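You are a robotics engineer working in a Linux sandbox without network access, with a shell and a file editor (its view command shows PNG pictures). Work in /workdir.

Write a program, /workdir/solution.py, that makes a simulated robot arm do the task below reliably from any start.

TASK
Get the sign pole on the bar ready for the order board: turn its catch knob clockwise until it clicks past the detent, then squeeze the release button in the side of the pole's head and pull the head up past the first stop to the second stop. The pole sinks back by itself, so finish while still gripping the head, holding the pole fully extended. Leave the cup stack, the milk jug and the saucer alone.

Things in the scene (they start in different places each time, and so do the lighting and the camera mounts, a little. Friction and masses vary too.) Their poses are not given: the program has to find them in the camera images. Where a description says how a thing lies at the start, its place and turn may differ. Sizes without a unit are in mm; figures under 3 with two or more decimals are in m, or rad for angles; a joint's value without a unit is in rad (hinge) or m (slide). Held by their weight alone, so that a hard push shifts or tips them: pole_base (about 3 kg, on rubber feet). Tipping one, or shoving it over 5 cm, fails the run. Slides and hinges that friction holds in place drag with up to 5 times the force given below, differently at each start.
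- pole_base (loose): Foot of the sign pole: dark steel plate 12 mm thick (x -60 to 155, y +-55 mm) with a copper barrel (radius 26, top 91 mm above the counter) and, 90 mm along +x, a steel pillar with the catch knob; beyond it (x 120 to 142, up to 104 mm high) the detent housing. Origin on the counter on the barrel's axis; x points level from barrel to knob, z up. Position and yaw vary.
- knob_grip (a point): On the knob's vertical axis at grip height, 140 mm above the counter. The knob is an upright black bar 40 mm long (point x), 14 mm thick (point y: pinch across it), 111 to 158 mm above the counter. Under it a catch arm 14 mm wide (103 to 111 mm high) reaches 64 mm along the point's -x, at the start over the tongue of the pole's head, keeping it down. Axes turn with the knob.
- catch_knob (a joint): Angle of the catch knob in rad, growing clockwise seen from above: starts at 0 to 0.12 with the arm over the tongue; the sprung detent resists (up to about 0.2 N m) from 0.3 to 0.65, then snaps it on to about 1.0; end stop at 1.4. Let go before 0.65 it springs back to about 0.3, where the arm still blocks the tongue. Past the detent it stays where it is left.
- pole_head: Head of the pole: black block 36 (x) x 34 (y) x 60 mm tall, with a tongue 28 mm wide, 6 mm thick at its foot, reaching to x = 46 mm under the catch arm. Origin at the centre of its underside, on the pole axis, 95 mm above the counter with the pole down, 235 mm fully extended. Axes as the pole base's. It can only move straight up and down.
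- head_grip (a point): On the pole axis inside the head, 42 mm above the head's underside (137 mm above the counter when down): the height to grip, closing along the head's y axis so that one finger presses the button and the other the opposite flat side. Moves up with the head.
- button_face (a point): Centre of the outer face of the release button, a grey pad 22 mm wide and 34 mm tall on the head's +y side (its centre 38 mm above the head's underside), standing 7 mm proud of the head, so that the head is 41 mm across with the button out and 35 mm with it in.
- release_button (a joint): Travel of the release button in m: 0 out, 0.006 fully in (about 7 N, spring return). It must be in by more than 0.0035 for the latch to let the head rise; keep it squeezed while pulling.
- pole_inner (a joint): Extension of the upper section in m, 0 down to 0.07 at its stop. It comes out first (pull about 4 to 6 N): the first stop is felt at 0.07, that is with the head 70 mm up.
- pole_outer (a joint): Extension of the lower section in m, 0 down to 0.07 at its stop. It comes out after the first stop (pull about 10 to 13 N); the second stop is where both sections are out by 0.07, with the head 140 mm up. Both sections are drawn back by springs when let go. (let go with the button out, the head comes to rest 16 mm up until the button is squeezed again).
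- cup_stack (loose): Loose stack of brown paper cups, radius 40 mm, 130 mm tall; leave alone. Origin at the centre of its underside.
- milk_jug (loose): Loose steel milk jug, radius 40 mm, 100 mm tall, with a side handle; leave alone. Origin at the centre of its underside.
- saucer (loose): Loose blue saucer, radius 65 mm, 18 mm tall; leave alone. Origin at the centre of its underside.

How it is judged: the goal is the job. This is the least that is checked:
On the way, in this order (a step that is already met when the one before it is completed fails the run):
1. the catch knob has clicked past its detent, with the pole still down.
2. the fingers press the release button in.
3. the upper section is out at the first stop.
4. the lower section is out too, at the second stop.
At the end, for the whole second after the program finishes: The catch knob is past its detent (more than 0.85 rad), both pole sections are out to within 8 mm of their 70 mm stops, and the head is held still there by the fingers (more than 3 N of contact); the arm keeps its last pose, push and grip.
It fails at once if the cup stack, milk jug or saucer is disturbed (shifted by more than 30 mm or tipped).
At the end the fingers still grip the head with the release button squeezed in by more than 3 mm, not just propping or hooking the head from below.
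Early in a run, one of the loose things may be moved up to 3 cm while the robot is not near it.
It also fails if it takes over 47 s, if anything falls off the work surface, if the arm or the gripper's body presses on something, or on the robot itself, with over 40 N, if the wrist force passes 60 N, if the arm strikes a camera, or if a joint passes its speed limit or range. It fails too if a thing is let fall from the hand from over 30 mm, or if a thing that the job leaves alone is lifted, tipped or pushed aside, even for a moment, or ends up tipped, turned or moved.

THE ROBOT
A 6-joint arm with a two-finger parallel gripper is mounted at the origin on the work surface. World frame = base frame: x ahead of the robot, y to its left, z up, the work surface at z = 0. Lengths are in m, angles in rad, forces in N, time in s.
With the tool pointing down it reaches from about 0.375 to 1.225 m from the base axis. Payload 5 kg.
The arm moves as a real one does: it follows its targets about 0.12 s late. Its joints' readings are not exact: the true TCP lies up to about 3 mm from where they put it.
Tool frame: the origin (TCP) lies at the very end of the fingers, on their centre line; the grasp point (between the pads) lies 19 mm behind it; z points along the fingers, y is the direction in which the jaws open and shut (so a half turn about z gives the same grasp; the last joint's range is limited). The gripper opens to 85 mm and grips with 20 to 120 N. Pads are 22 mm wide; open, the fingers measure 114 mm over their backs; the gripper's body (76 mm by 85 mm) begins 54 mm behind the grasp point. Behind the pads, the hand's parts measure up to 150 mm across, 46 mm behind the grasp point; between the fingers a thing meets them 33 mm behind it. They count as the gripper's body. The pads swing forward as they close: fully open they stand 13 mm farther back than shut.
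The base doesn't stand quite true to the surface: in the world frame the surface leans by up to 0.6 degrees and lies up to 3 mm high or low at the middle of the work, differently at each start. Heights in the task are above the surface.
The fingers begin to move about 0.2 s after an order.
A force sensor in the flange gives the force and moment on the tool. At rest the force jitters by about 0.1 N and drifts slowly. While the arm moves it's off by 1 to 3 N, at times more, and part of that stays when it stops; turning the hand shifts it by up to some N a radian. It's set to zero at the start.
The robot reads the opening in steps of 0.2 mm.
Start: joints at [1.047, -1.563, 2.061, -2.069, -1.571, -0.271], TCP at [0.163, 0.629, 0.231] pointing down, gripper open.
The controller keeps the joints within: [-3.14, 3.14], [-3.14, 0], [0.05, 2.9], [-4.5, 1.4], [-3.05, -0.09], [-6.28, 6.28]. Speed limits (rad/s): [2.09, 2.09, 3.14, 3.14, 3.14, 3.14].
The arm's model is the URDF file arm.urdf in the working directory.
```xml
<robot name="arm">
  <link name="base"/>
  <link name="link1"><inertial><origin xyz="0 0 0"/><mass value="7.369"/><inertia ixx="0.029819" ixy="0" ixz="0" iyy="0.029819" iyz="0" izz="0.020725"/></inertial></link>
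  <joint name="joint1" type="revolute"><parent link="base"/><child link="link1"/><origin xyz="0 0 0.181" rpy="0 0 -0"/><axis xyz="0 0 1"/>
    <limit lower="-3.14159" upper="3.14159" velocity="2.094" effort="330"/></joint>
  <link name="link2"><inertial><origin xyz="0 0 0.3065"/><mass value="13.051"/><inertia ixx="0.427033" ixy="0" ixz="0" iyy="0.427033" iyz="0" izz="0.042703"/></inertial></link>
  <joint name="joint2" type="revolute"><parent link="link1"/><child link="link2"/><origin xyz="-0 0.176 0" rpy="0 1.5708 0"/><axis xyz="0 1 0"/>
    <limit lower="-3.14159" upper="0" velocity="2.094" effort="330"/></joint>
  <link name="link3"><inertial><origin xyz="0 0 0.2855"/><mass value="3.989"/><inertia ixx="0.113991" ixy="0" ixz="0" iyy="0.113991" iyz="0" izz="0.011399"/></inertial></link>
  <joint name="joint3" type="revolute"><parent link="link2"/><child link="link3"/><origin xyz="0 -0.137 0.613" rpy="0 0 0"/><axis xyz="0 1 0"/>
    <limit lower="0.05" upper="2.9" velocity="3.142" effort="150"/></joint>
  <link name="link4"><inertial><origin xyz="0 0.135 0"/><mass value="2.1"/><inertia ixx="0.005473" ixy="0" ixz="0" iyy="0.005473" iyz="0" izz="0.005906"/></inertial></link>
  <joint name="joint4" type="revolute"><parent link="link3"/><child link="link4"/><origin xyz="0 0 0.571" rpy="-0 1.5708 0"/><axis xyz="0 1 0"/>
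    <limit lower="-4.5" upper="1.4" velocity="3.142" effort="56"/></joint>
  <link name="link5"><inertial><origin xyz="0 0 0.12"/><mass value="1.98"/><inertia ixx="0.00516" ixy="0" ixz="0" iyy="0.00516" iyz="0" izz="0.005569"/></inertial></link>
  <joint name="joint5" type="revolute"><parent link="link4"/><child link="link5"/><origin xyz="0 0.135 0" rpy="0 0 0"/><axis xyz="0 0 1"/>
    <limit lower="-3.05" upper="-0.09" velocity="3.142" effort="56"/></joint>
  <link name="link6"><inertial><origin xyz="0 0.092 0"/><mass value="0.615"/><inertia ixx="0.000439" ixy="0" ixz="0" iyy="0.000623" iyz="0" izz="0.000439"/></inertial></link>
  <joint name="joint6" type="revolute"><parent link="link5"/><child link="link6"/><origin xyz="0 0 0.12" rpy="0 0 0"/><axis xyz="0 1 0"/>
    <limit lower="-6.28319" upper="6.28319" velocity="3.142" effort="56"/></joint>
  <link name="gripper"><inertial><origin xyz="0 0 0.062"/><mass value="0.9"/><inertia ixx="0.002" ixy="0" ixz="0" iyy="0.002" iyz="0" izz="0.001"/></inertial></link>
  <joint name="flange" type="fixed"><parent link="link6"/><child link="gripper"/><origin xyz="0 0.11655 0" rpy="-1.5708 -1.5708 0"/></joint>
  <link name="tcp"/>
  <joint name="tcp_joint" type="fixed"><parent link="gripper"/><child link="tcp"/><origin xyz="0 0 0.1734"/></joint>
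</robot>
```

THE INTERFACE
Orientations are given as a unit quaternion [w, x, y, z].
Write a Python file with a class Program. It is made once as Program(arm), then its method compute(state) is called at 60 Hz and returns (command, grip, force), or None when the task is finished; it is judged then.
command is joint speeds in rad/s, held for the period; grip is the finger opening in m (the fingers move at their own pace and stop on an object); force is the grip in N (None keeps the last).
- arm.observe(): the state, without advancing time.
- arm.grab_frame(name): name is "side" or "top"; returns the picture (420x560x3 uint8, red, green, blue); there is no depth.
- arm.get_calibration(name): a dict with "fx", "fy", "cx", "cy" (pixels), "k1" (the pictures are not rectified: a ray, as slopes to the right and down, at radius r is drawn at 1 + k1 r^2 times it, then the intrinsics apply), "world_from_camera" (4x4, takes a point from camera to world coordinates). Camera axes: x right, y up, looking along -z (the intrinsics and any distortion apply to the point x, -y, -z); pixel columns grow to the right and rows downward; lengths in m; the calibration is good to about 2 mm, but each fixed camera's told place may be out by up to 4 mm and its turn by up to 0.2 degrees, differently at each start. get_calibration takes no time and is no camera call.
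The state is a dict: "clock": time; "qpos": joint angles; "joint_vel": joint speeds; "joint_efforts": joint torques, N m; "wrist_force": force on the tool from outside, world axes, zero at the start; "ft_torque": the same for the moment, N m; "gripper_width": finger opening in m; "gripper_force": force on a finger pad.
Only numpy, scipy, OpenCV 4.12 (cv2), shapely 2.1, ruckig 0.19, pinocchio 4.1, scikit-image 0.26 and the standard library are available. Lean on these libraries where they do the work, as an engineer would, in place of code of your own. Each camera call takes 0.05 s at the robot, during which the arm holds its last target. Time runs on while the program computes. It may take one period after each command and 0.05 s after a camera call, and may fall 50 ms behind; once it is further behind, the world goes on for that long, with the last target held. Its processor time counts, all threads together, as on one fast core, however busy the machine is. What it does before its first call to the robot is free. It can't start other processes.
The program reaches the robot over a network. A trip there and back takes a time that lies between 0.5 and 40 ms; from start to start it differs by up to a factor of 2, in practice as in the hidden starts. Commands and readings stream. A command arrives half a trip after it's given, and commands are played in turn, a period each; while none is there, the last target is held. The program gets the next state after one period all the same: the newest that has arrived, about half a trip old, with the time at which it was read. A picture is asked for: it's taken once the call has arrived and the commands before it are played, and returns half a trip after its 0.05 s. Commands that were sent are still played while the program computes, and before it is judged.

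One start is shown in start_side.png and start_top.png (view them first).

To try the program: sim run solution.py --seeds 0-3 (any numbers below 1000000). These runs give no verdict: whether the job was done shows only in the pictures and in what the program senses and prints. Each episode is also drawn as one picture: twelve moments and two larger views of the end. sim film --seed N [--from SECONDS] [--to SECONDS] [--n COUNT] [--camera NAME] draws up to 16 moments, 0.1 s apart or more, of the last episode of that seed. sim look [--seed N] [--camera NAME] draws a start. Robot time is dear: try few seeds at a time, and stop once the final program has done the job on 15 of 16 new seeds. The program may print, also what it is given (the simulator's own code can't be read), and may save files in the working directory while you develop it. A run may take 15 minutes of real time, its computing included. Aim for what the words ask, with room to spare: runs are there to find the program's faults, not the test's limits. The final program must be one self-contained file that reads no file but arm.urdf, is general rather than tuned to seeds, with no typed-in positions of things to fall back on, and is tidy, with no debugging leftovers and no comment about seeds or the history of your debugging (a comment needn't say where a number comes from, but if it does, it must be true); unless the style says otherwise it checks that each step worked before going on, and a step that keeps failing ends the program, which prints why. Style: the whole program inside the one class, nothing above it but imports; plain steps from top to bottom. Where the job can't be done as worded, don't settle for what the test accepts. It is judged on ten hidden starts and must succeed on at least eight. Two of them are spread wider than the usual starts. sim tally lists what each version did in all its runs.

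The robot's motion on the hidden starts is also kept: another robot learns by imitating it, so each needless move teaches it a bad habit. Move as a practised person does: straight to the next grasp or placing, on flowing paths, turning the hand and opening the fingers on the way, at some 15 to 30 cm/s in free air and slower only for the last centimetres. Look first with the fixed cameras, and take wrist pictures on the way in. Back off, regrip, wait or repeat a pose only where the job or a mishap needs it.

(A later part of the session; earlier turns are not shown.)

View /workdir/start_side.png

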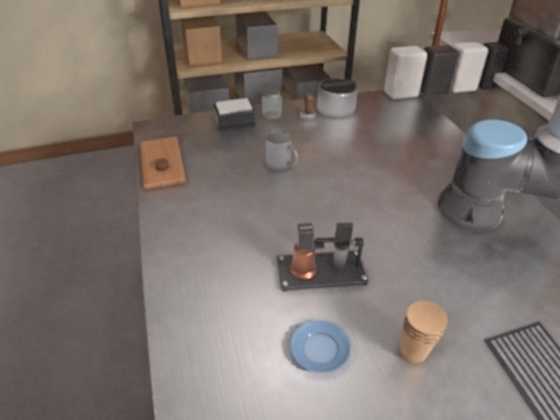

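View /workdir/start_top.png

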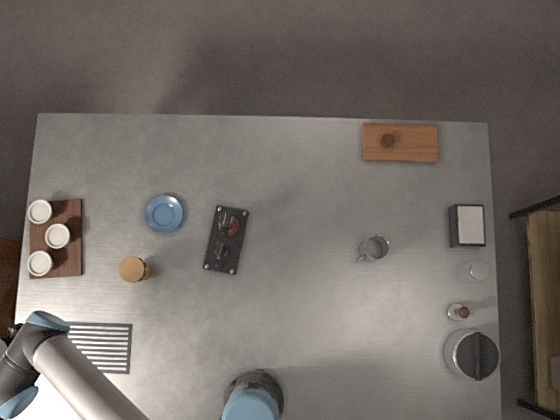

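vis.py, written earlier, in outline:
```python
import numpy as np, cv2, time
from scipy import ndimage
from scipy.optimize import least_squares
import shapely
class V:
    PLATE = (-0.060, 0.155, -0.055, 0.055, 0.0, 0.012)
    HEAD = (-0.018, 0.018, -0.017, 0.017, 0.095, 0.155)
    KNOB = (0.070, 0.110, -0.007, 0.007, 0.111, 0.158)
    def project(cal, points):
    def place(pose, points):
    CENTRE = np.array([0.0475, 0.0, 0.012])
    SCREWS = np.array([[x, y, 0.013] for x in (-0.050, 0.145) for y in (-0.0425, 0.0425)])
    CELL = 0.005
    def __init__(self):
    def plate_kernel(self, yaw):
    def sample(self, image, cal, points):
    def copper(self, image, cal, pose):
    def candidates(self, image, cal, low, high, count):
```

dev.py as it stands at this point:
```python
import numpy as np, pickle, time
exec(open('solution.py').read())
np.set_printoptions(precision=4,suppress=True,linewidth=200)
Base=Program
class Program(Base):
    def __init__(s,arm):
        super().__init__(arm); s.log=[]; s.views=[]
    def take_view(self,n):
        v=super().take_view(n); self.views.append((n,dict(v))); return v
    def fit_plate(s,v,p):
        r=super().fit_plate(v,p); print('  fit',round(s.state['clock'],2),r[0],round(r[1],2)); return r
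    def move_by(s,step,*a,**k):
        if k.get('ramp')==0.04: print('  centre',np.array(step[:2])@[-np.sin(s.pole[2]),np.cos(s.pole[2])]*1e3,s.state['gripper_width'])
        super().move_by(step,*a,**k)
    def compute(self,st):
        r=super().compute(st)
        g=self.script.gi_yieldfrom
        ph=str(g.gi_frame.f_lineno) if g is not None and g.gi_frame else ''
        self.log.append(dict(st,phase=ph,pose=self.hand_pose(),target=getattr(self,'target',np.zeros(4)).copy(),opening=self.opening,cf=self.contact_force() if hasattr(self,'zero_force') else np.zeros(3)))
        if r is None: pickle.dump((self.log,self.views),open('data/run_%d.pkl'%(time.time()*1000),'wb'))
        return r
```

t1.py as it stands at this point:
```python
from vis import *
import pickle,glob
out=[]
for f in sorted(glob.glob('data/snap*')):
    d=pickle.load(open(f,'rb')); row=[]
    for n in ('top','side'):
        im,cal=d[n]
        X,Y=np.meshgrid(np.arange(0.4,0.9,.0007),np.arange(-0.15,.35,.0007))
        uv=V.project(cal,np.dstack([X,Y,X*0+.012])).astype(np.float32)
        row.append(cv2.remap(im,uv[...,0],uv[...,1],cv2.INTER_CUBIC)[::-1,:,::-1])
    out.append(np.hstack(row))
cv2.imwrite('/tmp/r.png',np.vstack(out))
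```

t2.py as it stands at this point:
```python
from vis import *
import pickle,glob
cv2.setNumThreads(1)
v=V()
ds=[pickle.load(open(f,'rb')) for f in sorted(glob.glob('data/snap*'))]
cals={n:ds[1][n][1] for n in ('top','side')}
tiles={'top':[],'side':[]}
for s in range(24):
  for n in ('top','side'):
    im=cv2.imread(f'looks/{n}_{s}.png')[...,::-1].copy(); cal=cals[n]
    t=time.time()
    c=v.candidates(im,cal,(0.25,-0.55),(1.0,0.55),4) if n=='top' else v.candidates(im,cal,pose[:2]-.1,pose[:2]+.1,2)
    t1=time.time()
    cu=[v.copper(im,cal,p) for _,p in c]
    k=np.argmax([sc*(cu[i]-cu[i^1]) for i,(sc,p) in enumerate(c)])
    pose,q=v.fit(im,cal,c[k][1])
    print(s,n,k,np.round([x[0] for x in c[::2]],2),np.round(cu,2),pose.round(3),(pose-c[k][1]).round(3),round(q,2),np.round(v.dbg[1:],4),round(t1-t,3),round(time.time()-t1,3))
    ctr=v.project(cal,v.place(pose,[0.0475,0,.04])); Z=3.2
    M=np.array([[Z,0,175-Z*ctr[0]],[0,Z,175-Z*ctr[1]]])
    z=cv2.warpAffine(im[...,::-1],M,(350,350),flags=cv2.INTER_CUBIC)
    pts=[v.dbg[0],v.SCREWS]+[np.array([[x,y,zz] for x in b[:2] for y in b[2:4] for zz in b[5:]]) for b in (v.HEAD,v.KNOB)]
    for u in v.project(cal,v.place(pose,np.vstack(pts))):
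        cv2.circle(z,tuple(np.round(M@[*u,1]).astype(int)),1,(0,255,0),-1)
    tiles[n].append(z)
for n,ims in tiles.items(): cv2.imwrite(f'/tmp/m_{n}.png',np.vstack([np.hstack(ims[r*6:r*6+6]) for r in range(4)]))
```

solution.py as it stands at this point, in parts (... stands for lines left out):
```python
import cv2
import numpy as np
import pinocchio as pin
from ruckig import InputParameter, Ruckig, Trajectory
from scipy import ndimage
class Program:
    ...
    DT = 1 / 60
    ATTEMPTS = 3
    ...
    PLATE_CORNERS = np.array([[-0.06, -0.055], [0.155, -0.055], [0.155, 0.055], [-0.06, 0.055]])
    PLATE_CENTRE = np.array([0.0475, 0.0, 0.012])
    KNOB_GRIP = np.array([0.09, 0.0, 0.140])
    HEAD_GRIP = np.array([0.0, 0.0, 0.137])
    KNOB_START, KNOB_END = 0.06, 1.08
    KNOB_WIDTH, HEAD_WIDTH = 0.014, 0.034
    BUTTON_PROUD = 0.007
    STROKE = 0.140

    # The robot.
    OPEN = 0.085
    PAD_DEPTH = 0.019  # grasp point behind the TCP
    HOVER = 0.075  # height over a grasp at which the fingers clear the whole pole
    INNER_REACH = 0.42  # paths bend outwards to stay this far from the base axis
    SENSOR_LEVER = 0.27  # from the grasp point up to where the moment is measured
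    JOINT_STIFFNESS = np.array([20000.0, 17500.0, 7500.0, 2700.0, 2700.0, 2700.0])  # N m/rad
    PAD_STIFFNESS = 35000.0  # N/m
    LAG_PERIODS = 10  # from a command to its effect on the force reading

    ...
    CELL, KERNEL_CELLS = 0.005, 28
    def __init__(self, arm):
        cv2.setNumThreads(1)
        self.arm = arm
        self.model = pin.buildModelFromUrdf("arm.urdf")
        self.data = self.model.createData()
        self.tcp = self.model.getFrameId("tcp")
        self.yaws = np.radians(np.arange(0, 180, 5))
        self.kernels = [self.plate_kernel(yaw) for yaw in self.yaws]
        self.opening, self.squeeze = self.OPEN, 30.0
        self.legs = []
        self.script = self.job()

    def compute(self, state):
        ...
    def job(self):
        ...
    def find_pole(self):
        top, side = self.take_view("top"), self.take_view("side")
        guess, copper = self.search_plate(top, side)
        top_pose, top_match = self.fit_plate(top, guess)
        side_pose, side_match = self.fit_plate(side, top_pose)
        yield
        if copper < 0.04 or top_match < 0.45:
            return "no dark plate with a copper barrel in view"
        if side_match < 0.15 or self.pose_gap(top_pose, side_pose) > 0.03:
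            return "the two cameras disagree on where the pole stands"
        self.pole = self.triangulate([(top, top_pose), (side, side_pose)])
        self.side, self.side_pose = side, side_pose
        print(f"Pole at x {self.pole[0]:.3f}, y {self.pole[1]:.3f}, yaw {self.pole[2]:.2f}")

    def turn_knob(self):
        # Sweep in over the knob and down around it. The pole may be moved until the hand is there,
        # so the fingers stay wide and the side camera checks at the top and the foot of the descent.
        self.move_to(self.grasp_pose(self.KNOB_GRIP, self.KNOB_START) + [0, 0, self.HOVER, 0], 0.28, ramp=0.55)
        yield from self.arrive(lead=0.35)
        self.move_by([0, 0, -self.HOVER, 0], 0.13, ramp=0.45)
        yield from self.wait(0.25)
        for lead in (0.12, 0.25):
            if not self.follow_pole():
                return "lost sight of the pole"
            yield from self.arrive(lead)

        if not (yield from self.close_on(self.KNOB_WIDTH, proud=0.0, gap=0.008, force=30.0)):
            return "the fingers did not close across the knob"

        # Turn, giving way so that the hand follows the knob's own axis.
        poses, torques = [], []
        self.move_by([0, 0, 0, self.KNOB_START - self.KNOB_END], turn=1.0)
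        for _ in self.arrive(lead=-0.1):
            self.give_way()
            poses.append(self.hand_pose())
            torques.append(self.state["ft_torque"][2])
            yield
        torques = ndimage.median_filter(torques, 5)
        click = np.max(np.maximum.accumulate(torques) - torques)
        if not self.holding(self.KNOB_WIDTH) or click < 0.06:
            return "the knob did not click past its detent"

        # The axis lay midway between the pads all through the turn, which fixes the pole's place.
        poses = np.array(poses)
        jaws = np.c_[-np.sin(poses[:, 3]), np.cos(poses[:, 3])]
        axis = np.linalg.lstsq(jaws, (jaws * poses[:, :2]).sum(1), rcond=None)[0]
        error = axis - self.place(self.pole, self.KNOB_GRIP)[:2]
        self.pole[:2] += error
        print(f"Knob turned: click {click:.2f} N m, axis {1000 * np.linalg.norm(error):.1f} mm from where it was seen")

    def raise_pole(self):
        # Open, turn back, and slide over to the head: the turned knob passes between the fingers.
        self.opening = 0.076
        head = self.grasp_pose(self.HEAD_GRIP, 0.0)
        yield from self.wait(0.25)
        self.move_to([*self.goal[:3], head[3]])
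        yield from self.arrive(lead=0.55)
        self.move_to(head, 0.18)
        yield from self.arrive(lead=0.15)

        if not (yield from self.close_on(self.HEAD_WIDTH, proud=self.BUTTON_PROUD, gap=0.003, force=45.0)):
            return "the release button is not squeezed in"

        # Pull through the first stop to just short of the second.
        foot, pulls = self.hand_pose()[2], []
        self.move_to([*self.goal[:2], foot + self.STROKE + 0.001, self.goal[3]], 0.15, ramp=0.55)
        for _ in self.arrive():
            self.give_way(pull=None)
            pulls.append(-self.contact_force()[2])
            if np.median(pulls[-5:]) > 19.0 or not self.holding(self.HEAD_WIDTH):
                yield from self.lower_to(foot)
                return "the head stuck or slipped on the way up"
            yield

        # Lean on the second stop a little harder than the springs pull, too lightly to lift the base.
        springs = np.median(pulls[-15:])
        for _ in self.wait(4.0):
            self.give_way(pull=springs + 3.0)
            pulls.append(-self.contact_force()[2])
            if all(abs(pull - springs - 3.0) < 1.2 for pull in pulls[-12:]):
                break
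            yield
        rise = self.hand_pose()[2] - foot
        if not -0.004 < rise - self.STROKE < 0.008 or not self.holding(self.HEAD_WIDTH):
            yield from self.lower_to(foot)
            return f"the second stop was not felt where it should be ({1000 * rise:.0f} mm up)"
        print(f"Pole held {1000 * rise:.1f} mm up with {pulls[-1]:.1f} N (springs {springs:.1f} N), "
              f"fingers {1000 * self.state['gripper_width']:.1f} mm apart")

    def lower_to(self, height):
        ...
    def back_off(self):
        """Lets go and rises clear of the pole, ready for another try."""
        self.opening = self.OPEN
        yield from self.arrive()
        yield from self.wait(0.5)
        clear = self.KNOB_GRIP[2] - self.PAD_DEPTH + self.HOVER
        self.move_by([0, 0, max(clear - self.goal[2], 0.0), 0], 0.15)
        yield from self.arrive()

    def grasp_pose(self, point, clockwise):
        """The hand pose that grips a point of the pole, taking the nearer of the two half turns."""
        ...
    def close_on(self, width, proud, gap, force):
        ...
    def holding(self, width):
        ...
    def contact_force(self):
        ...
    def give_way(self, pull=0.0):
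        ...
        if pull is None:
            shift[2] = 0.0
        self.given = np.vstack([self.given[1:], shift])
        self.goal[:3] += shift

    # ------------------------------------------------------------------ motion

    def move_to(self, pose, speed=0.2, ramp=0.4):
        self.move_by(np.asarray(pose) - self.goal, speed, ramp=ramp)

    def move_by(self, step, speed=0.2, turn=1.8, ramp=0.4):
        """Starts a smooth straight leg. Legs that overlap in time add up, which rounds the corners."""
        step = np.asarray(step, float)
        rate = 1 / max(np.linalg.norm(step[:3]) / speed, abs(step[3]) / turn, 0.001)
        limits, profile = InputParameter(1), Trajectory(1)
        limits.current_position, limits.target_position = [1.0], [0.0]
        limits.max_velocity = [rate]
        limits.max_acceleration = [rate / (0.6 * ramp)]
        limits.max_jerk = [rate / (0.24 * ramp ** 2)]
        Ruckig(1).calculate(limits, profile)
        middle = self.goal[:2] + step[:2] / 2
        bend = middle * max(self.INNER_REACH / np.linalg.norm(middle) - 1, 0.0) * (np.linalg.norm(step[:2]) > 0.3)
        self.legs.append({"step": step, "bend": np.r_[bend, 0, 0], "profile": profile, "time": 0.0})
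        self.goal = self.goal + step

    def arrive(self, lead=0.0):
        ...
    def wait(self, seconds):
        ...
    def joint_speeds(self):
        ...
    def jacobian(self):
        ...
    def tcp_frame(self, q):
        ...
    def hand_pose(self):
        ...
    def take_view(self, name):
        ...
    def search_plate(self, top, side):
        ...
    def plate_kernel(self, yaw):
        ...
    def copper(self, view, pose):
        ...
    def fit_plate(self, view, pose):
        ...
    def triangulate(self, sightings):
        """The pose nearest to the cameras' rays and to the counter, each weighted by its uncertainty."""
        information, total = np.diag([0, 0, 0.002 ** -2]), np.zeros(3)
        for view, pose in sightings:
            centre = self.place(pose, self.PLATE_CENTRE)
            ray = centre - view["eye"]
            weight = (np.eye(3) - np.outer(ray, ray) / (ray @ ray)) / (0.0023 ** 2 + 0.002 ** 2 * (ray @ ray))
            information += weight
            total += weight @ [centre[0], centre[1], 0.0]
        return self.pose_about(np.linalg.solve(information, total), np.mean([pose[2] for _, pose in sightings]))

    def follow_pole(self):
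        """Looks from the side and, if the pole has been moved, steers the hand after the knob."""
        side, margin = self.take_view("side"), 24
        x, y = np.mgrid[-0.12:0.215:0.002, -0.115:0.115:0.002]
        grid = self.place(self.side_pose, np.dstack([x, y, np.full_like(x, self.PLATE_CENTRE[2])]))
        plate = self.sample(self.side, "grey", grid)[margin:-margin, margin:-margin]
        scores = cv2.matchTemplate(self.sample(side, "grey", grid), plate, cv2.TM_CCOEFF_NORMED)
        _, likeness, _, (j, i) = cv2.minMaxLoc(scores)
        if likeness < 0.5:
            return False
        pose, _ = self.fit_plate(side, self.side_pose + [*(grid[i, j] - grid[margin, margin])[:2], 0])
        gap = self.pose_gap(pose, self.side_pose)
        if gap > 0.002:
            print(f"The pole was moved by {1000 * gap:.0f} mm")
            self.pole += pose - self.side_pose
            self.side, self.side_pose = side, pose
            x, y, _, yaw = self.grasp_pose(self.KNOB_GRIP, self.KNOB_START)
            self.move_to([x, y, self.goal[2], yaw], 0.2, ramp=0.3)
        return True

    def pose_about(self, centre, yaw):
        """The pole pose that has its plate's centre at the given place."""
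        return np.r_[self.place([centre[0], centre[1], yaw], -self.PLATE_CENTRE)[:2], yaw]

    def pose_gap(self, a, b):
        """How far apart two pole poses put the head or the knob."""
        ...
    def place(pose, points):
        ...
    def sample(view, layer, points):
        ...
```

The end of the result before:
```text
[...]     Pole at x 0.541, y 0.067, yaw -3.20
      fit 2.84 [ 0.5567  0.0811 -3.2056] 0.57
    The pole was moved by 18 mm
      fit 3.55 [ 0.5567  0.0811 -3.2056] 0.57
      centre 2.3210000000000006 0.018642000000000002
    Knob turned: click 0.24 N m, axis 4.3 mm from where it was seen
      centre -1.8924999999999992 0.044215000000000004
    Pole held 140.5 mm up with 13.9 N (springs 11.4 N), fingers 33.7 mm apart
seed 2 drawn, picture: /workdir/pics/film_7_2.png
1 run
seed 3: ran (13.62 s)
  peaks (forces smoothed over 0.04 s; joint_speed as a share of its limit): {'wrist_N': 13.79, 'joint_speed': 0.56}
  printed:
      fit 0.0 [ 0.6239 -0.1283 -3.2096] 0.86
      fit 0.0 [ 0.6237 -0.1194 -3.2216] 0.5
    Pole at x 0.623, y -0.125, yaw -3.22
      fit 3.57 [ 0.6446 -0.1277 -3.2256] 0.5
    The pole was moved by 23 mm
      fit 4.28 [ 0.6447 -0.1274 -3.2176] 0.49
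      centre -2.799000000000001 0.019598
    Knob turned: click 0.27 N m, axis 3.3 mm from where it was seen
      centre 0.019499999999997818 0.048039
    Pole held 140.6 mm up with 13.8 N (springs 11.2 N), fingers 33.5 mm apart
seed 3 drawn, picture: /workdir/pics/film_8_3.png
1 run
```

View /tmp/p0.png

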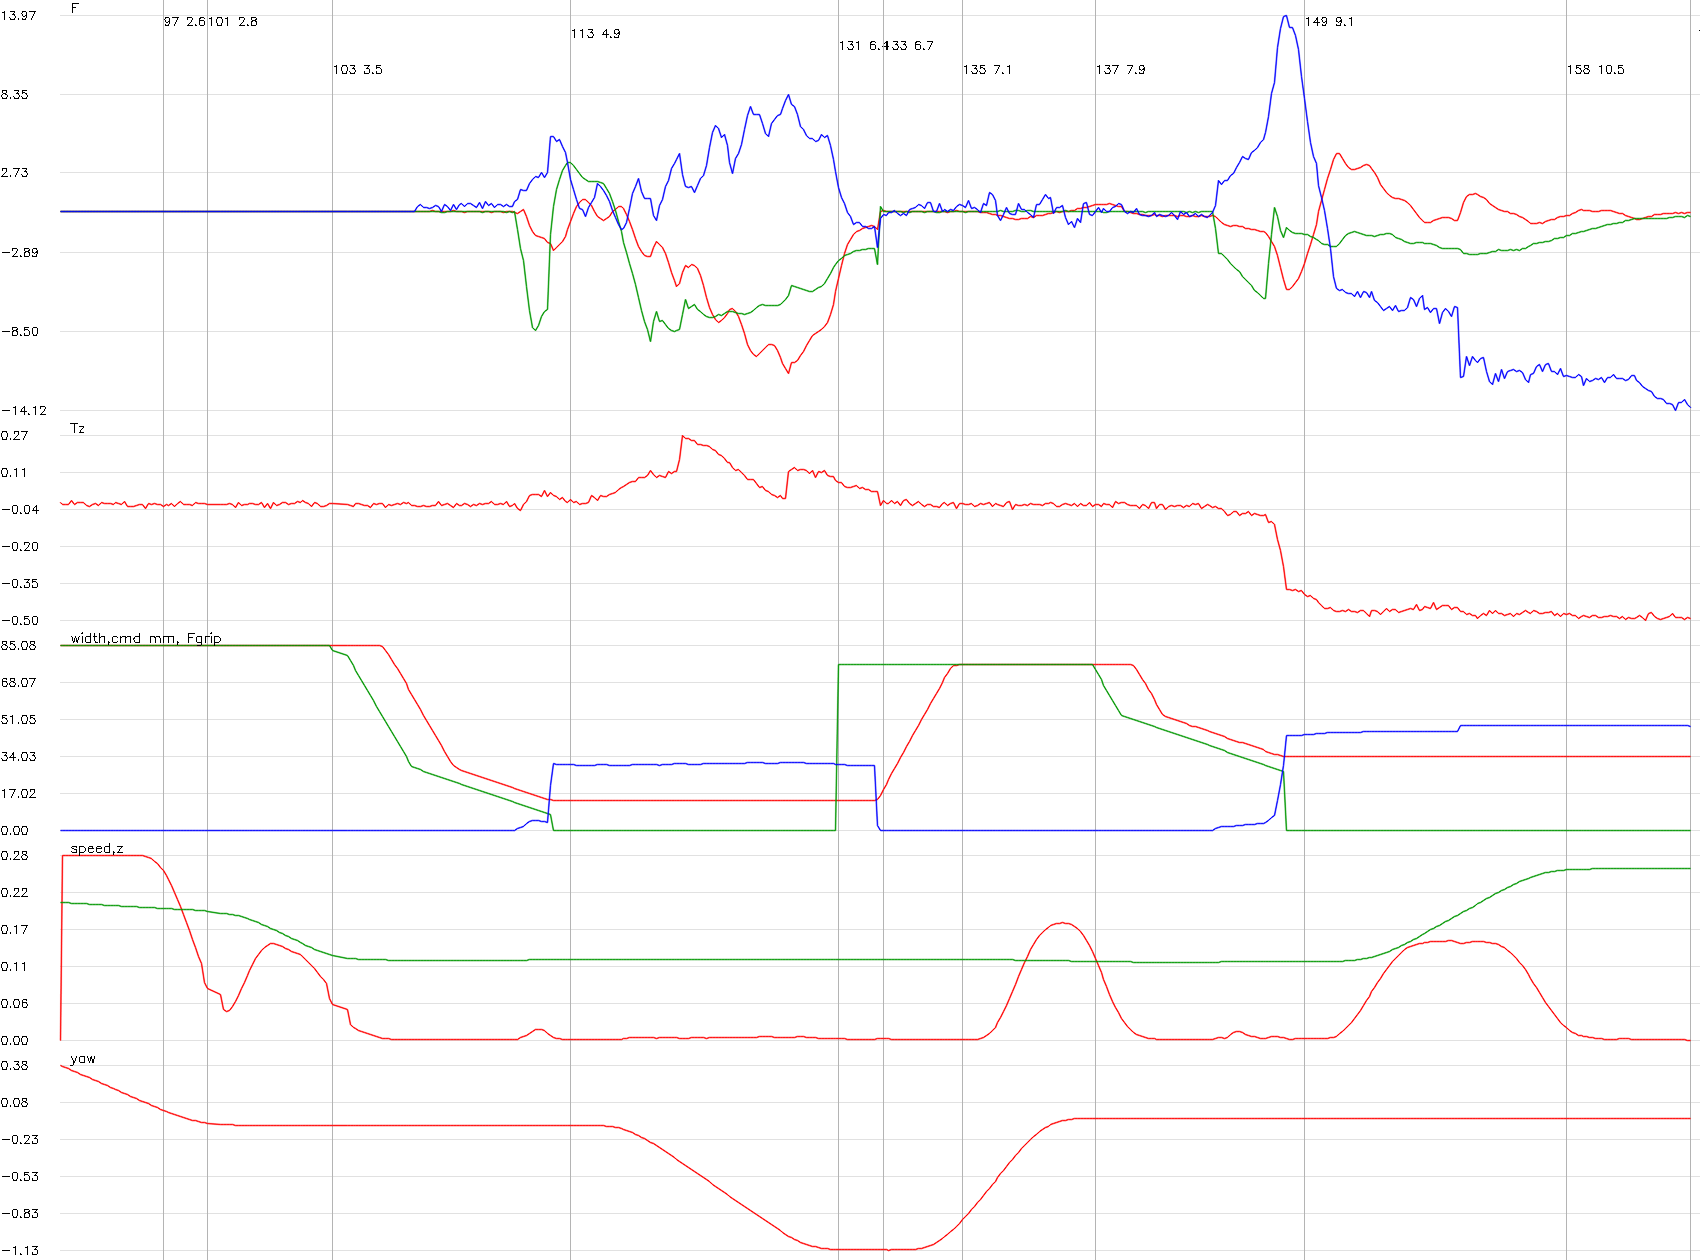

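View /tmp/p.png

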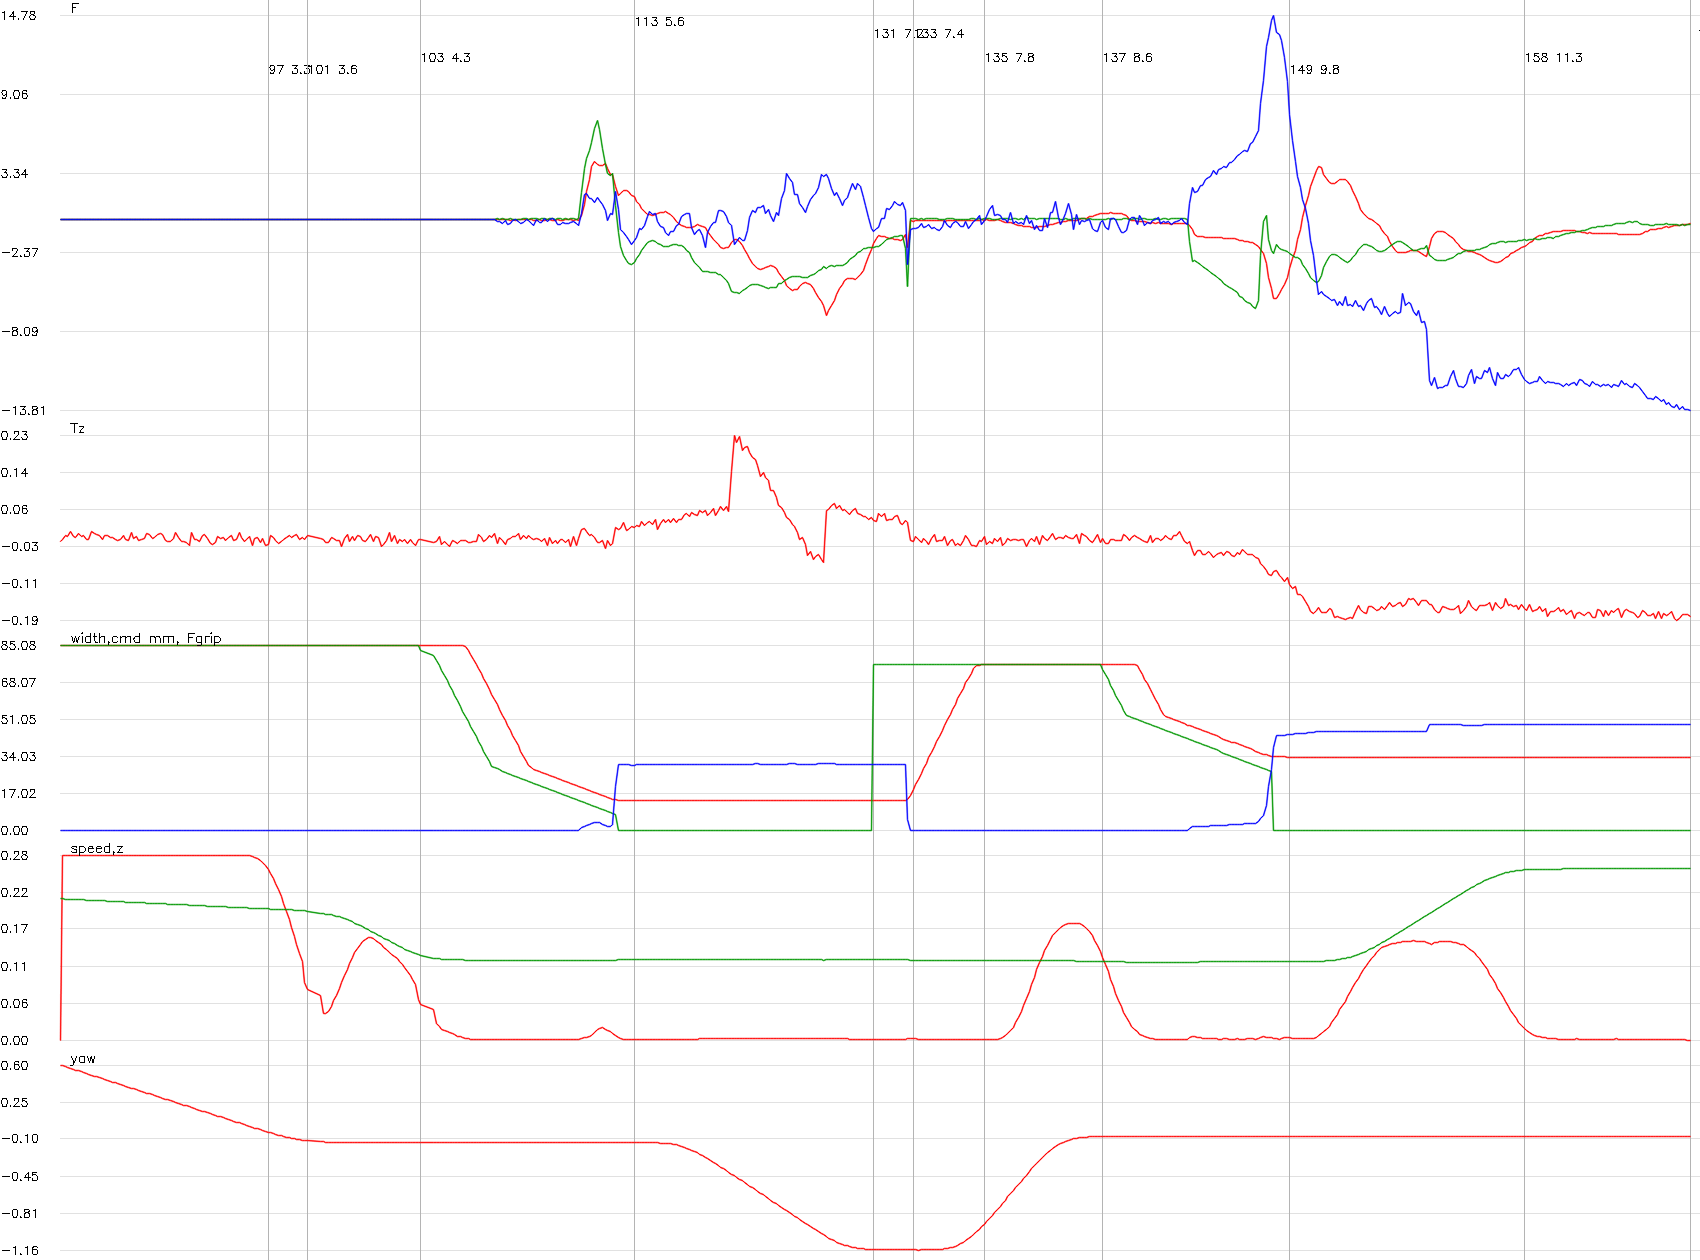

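```bash
cd /workdir; python3 - <<'E'
s=open('dev.py').read()
s=s.replace("    def compute(self","""    def close_on(s,*a,**k):
        if hasattr(s,'p0'):
            e=s.pole-s.p0; c,n=np.cos(s.pole[2]),np.sin(s.pole[2]); print('  err base',np.array([c*e[0]+n*e[1],c*e[1]-n*e[0]])*1e3)
        s.p0=s.pole.copy()
        return (yield from super().close_on(*a,**k))
    def compute(self""")
s=s.replace("if r is None: pickle","if r is None: print('  Tz',st['ft_torque'][2].round(2),'lat',max(np.linalg.norm(l['cf'][:2]) for l in self.log).round(1))\n        if r is None: pickle")
open('dev.py','w').write(s)
E
sim run dev.py --seeds 7-10
```

```text
seed 7: ran (12.14 s)
  peaks (forces smoothed over 0.04 s; joint_speed as a share of its limit): {'wrist_N': 15.32, 'joint_speed': 0.59}
  printed:
      fit 0.0 [0.4754 0.151  2.574 ] 0.83
      fit 0.0 [0.4781 0.1514 2.57  ] 0.5
    Pole at x 0.477, y 0.151, yaw 2.57
      fit 2.35 [0.4781 0.1514 2.57  ] 0.51
      fit 3.07 [0.4643 0.1438 2.562 ] 0.52
    The pole was moved by 16 mm
      centre -0.28949999999999976 0.014579
    Knob turned: click 0.26 N m, axis 3.7 mm from where it was seen
      err base [ 3.6895 -0.5834]
      centre -0.6975000000000011 0.046605
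    Pole held 140.5 mm up with 13.4 N (springs 11.1 N), fingers 33.7 mm apart
      Tz 0.23 lat 12.0
seed 8: ran (12.37 s)
  peaks (forces smoothed over 0.04 s; joint_speed as a share of its limit): {'wrist_N': 14.42, 'joint_speed': 0.56}
  printed:
      fit 0.0 [ 0.509   0.1928 -2.7373] 0.85
      fit 0.0 [ 0.5046  0.1904 -2.7253] 0.52
    Pole at x 0.507, y 0.192, yaw -2.73
      fit 2.52 [ 0.5199  0.1931 -2.7413] 0.54
    The pole was moved by 15 mm
      fit 3.23 [ 0.5196  0.1924 -2.7413] 0.53
      centre -4.95 0.0239
    Knob turned: click 0.27 N m, axis 4.6 mm from where it was seen
      err base [-1.1256 -4.4776]
      centre -0.6975000000000011 0.046605
    Pole held 140.7 mm up with 13.8 N (springs 11.0 N), fingers 33.5 mm apart
      Tz 0.06 lat 9.7
seed 9: ran (12.97 s)
  peaks (forces smoothed over 0.04 s; joint_speed as a share of its limit): {'wrist_N': 20.71, 'joint_speed': 0.56}
  printed:
      fit 0.0 [ 0.6435  0.0892 -2.1897] 0.92
      fit 0.0 [ 0.6429  0.0975 -2.1537] 0.58
    Pole at x 0.643, y 0.093, yaw -2.17
      fit 3.26 [ 0.6616  0.1056 -2.1577] 0.55
    The pole was moved by 20 mm
      fit 3.97 [ 0.6618  0.1054 -2.1537] 0.55
      centre -3.2769999999999997 0.020554
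    Knob turned: click 0.23 N m, axis 5.7 mm from where it was seen
      err base [ 4.3222 -3.6966]
      centre 1.3340000000000012 0.050668000000000005
    Pole held 140.9 mm up with 13.2 N (springs 10.4 N), fingers 33.7 mm apart
      Tz -0.44 lat 16.0
seed 10: ran (13.37 s)
  peaks (forces smoothed over 0.04 s; joint_speed as a share of its limit): {'wrist_N': 13.79, 'joint_speed': 0.56}
  printed:
      fit 0.0 [ 0.6848 -0.1091 -3.2136] 0.76
      fit 0.0 [ 0.6851 -0.0986 -3.2136] 0.33
    Pole at x 0.684, y -0.105, yaw -3.21
      fit 3.62 [ 0.6917 -0.1177 -3.2056] 0.35
    The pole was moved by 21 mm
      fit 4.33 [ 0.6917 -0.1177 -3.2056] 0.35
      centre 0.2894999999999998 0.014579
    Knob turned: click 0.30 N m, axis 0.4 mm from where it was seen
      err base [-0.2922  0.229 ]
      centre 1.3340000000000012 0.050668000000000005
    Pole held 140.7 mm up with 12.5 N (springs 10.0 N), fingers 33.7 mm apart
      Tz -0.53 lat 6.7
seed 7 drawn, picture: /workdir/pics/film_12_7.png
seed 8 drawn, picture: /workdir/pics/film_12_8.png
seed 9 drawn, picture: /workdir/pics/film_12_9.png
seed 10 drawn, picture: /workdir/pics/film_12_10.png
4 run
```

```bash
cd /workdir; cat > t7.py <<'E'
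import subprocess,cv2,numpy as np,pickle,glob
from vis import V
np.set_printoptions(precision=3,suppress=True)
runs={}
for f in sorted(glob.glob('data/run*')):
    log,views=pickle.load(open(f,'rb')); runs[f]=(log,views)
from solution import Program
class A:
    def get_calibration(s,n): return s.d[n]
    def grab_frame(s,n): return s.d[n]['rgb']
a=A()
info={1:(.525,.292,-2.0,2.38),2:(.541,.067,-3.2,2.84),3:(.623,-.125,-3.22,3.57),7:(.477,.151,2.57,2.35),8:(.507,.192,-2.73,2.52),9:(.643,.093,-2.17,3.26),10:(.684,-.105,-3.21,3.62)}
for seed,(x,y,yaw,tl) in info.items():
    for f,(log,views) in runs.items():
        if np.linalg.norm(log[-1]['pose'][:2]-[x,y])<.035 and abs(np.sin(log[-1]['pose'][3]-yaw))<.03: L,vw=log,views
    t0=round(tl-.8,1)
    p=subprocess.run(f'sim film --seed {seed} --from {t0} --to {t0+1.5:.1f} --n 16',shell=True,capture_output=True,text=True).stdout.split()[-1]
    im=cv2.imread(p).astype(float); fr=[im[r*225:r*225+225,c*300:c*300+300] for r in range(4) for c in range(4)]
    u=(V.project(vw[1][1],np.array([x,y,.02]))*300/560).astype(int)
    d=[np.abs(fr[i]-fr[i-1])[u[1]-4:u[1]+7,u[0]-7:u[0]+7].mean() for i in range(1,16)]
    k=np.argmax(d); T=np.array([l['clock'] for l in L]); P=np.array([l['pose'][:3] for l in L])
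    print(seed,'look',tl,'jump',round(t0+k*.1,1),np.sort(d)[-2:].round(1))
    for t in (t0+k*.1,t0+k*.1+.1):
        h=np.array([np.interp(t,T,P[:,j]) for j in range(3)]); rel=V.place([0,0,-yaw],h-[x,y,0])
        print('    rel',rel,'origin',np.linalg.norm(rel).round(3),'knob',np.linalg.norm(rel-[.09,0,.14]).round(3),'head',np.linalg.norm(rel-[0,0,.137]).round(3))
E
python3 t7.py
```

View /workdir/pics/film_12_7.png

```text
1 look 2.38 jump 2.3 [ 0.9 27.3]
    rel [ 0.072 -0.034  0.199] origin 0.214 knob 0.07 head 0.1
    rel [ 0.08  -0.017  0.197] origin 0.214 knob 0.06 head 0.102
2 look 2.84 jump 2.2 [0.4 0.4]
    rel [ 0.173 -0.14   0.205] origin 0.302 knob 0.175 head 0.232
    rel [ 0.159 -0.116  0.204] origin 0.283 knob 0.149 head 0.207
3 look 3.57 jump 3.2 [0.4 0.6]
    rel [ 0.134 -0.075  0.2  ] origin 0.252 knob 0.106 head 0.166
    rel [ 0.12  -0.051  0.199] origin 0.238 knob 0.084 head 0.145
7 look 2.35 jump 2.9 [ 0.8 23.9]
    rel [0.09  0.    0.146] origin 0.171 knob 0.006 head 0.09
    rel [0.09  0.    0.134] origin 0.162 knob 0.006 head 0.09
8 look 2.52 jump 1.9 [0.5 0.7]
    rel [ 0.104 -0.157  0.206] origin 0.28 knob 0.171 head 0.201
    rel [ 0.102 -0.129  0.205] origin 0.263 knob 0.145 head 0.178
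9 look 3.26 jump 2.9 [0.4 0.6]
    rel [ 0.06 -0.08  0.2 ] origin 0.224 knob 0.105 head 0.118
    rel [ 0.069 -0.055  0.199] origin 0.218 knob 0.083 head 0.108
10 look 3.62 jump 3.2 [ 0.5 18.6]
    rel [ 0.146 -0.082  0.2  ] origin 0.261 knob 0.116 head 0.179
    rel [ 0.13  -0.059  0.199] origin 0.245 knob 0.093 head 0.156
```

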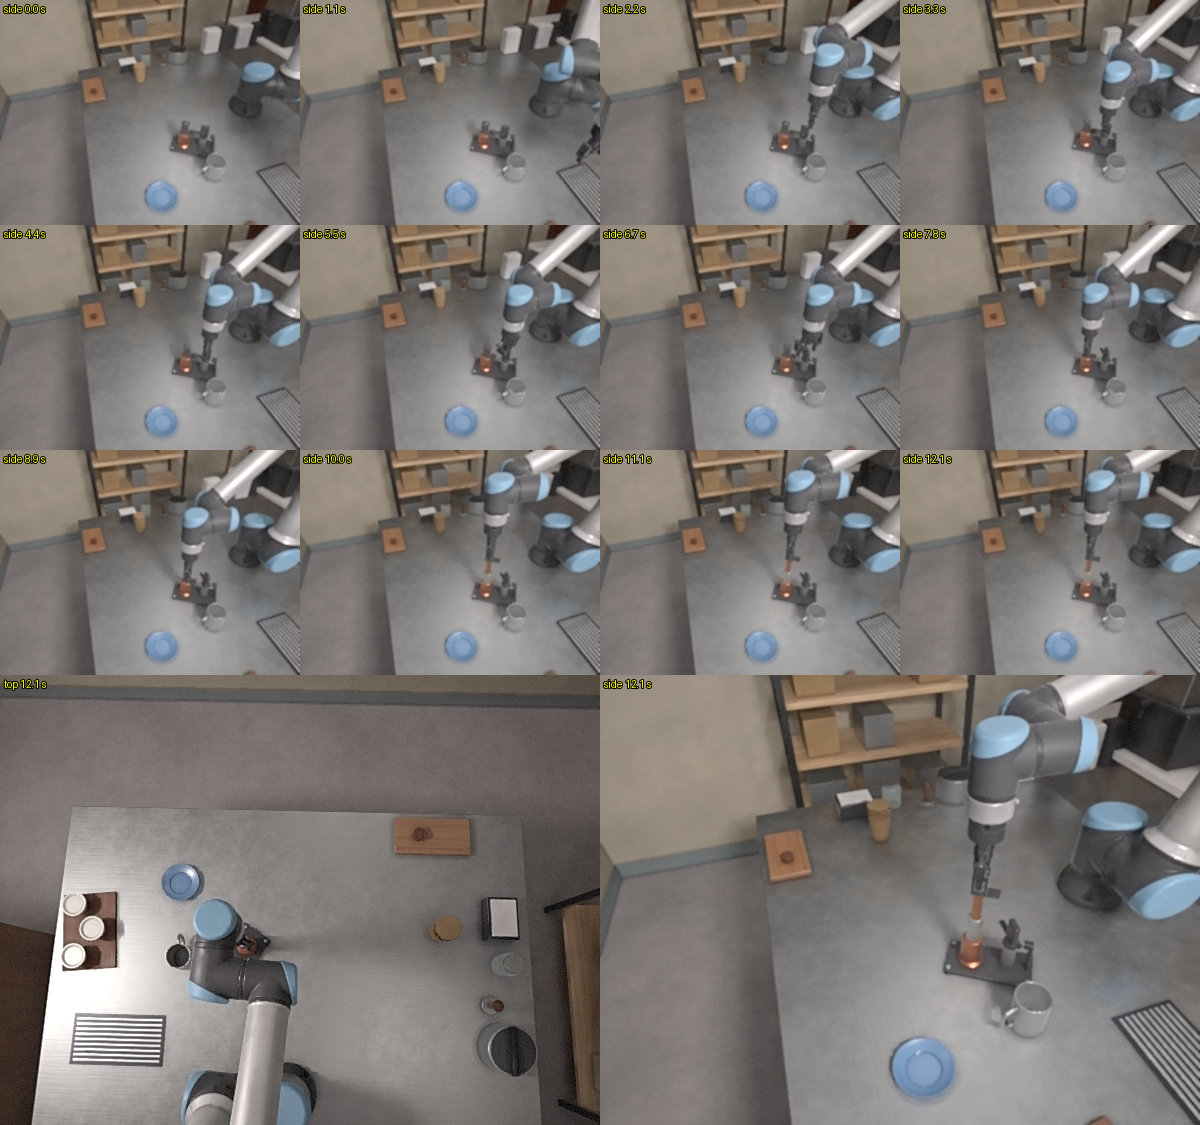

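```bash
cd /workdir; sed -i 's/t0=round(tl-.8,1)/t0=round(tl-2.2,1)/; s/^for seed,(x,y,yaw,tl) in info.items():/for seed,(x,y,yaw,tl) in [(k,info[k]) for k in (2,3,8,9)]:/' t7.py; python3 t7.py
```

```text
2 look 2.84 jump 1.1 [ 0.7 20.1]
    rel [ 0.33  -0.404  0.223] origin 0.567 knob 0.477 head 0.528
    rel [ 0.316 -0.38   0.221] origin 0.541 knob 0.449 head 0.501
3 look 3.57 jump 1.7 [ 0.9 34.7]
    rel [ 0.35  -0.435  0.218] origin 0.599 knob 0.512 head 0.564
    rel [ 0.335 -0.411  0.216] origin 0.573 knob 0.484 head 0.536
8 look 2.52 jump 1.1 [ 0.3 22.2]
    rel [ 0.125 -0.379  0.221] origin 0.457 knob 0.39 head 0.408
    rel [ 0.123 -0.352  0.219] origin 0.432 knob 0.362 head 0.381
9 look 3.26 jump 1.2 [ 0.5 30.1]
    rel [-0.107 -0.525  0.223] origin 0.581 knob 0.567 head 0.543
    rel [-0.097 -0.499  0.221] origin 0.555 knob 0.539 head 0.515
```

```bash
cd /workdir; python3 - <<'E'
s=open('solution.py').read()
def rep(a,b):
    global s
    assert s.count(a)==1,a
    s=s.replace(a,b)
def between(a,b,new):
    global s
    i=s.index(a); j=s.index(b,i); s=s[:i]+new+s[j:]
rep("HOVER = 0.075 ","HOVER = 0.095 ")
rep("        self.legs = []\n        self.script","        self.legs = []\n        self.pole = None\n        self.script")
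rep("        self.pole = self.triangulate([(top, top_pose), (side, side_pose)])\n",
    "        centre = self.triangulate([(top, top_pose), (side, side_pose)])\n        self.pole = self.pose_about(centre, top_pose[2])\n")
rep('''"""The pose nearest to the cameras' rays and to the counter, each weighted by its uncertainty."""''',
    '''"""The plate's place: nearest to the cameras' rays and to the counter, weighted by their errors."""''')
rep("return self.pose_about(np.linalg.solve(information, total), np.mean([pose[2] for _, pose in sightings]))","return np.linalg.solve(information, total)")
between("        self.move_to(self.grasp_pose(self.KNOB_GRIP","        # Turn, giving way",'''        self.travel_to(self.grasp_pose(self.KNOB_GRIP, self.KNOB_START) + [0, 0, self.HOVER, 0])
        yield from self.arrive(lead=0.5)
        self.move_by([0, 0, -self.HOVER, 0], 0.15, ramp=0.5)
        yield from self.wait(0.3)
        for lead in (0.12, 0.25):
            moved = self.track_pole()
            if moved is None:
                return "lost sight of the pole"
            if moved:
                x, y, _, yaw = self.grasp_pose(self.KNOB_GRIP, self.KNOB_START)
                self.move_to([x, y, self.goal[2], yaw], ramp=0.3)
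            yield from self.arrive(lead)

        if not (yield from self.close_on(self.KNOB_WIDTH, proud=0.0, gap=0.008, force=30.0)):
            return "the fingers did not close across the knob"
        if (self.track_pole() or 0.0) > 0.008:
            return "the pole moved while the fingers closed"

''')
rep("turn=1.0)","turn=0.85)")
rep("""            if np.median(pulls[-5:]) > 19.0 or not self.holding(self.HEAD_WIDTH):""",
"""            too_hard = 14.0 if self.hand_pose()[2] - foot < 0.05 else 20.0
            if np.median(pulls[-5:]) > too_hard or not self.holding(self.HEAD_WIDTH):""")
rep("""        if not -0.004 < rise - self.STROKE < 0.008 or not self.holding(self.HEAD_WIDTH):""",
"""        at_stop = np.median(pulls[-12:]) > springs + 1.0 and -0.004 < rise - self.STROKE < 0.008
        if not at_stop or not self.holding(self.HEAD_WIDTH):""")
rep('''"""Lets go and rises clear of the pole, ready for another try."""''','''"""Lets go, rises clear of the pole and sees where it now stands, ready for another try."""''')
rep("""0.0), 0], 0.15)
        yield from self.arrive()
""","""0.0), 0], 0.15)
        yield from self.arrive()
        if self.pole is not None:
            self.track_pole()
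""")
rep("""    def move_to(self""",'''    def travel_to(self, pose):
        """Starts a long move of about three seconds, bent outwards if it would pass close to the base."""
        step = pose - self.goal
        middle = self.goal[:2] + step[:2] / 2
        bend = middle * max(self.INNER_REACH / np.linalg.norm(middle) - 1, 0.0)
        distance = np.linalg.norm(step[:3])
        self.move_by(step, np.clip(distance / 3.0, 0.16, 0.28), ramp=0.6, bend=bend * min(distance / 0.5, 1.0))

    def move_to(self''')
rep("turn=1.8, ramp=0.4):","turn=1.8, ramp=0.4, bend=(0.0, 0.0)):")
rep("Starts a smooth straight leg.","Starts a smooth leg.")
between("        middle = self.goal[:2] + step[:2] / 2\n        bend = middle * max(self.INNER_REACH / np.linalg.norm(middle) - 1, 0.0) * (","        self.legs.append","")
rep("    def follow_pole(self):\n        \"\"\"Looks from the side and, if the pole has been moved, steers the hand after the knob.\"\"\"",
    "    def track_pole(self):\n        \"\"\"Updates the pole's pose from a new side picture. Returns how far it has moved, None if unseen.\"\"\"")
between("        if likeness < 0.5:","    def pose_about",'''        if likeness < 0.4:
            return None
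        pose, _ = self.fit_plate(side, self.side_pose + [*(grid[i, j] - grid[margin, margin])[:2], 0])
        shift = self.place(pose, self.PLATE_CENTRE) - self.place(self.side_pose, self.PLATE_CENTRE)
        turn = pose[2] - self.side_pose[2]
        if abs(turn) < 0.03:  # too small for this camera to tell
            turn = 0.0
        pole = self.pose_about(self.place(self.pole, self.PLATE_CENTRE) + shift, self.pole[2] + turn)
        moved = self.pose_gap(pole, self.pole)
        if moved < 0.002:
            return 0.0
        print(f"The pole has moved by {1000 * moved:.0f} mm")
        self.pole, self.side, self.side_pose = pole, side, pose
        return moved

''')
rep("""        # Pull through the first stop to just short of the second.""","""        # Pull through the first stop to just short of the second; the arm gives by over a millimetre.""")
open('solution.py','w').write(s)
E
for s in $(seq 24 71); do for c in top side; do p=$(sim look --seed $s --camera $c | grep picture | cut -d' ' -f2); cp $p looks/${c}_$s.png; done; done
cat > t8.py <<'E'
import numpy as np, cv2, pickle, glob, time
from solution import Program
from vis import V
np.set_printoptions(precision=3,suppress=True,linewidth=200)
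ds=[pickle.load(open(f,'rb')) for f in sorted(glob.glob('data/snap*'))]
class A:
    def get_calibration(s,n): return s.d[n][1]
    def grab_frame(s,n): return s.d[n][0]
a=A(); p=Program(a); tiles=[]; R=[]
for s in range(72):
    a.d={n:(cv2.imread(f'looks/{n}_{s}.png')[...,::-1],ds[1][n][1]) for n in ('top','side')}
    top,side=p.take_view('top'),p.take_view('side'); t=time.process_time()
    g,cu=p.search_plate(top,side); pose,m=p.fit_plate(top,g); t=time.process_time()-t
    im,cal=a.d['top']; R.append([*pose[:2],pose[2]%(2*np.pi),cu,m,t])
    ctr=V.project(cal,V.place(pose,[0.0475,0,.04])); Z=1.7; M=np.array([[Z,0,80-Z*ctr[0]],[0,Z,80-Z*ctr[1]]])
    z=cv2.warpAffine(im[...,::-1].copy(),M,(160,160),flags=cv2.INTER_CUBIC)
    for u in V.project(cal,V.place(pose,np.r_[np.c_[p.PLATE_CORNERS,[.01]*4],[[0,0,.03]]])): cv2.circle(z,tuple(np.round(M@[*u,1]).astype(int)),2,(0,255,0),-1)
    tiles.append(z)
R=np.array(R); print(R.min(0),R.max(0)); print([(k,R[:,k].argmin(),R[:,k].argmax()) for k in range(5)])
cv2.imwrite('/tmp/r.png',np.vstack([np.hstack(tiles[r*12:r*12+12]) for r in range(6)]))
E
python3 t8.py
```

View /tmp/r.png

```text
[ 0.446 -0.257  2.202  0.104  0.649  0.05 ] [0.707 0.278 4.304 0.309 0.921 0.089]
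[(0, np.int64(19), np.int64(10)), (1, np.int64(60), np.int64(1)), (2, np.int64(58), np.int64(1)), (3, np.int64(71), np.int64(1)), (4, np.int64(46), np.int64(39))]
```

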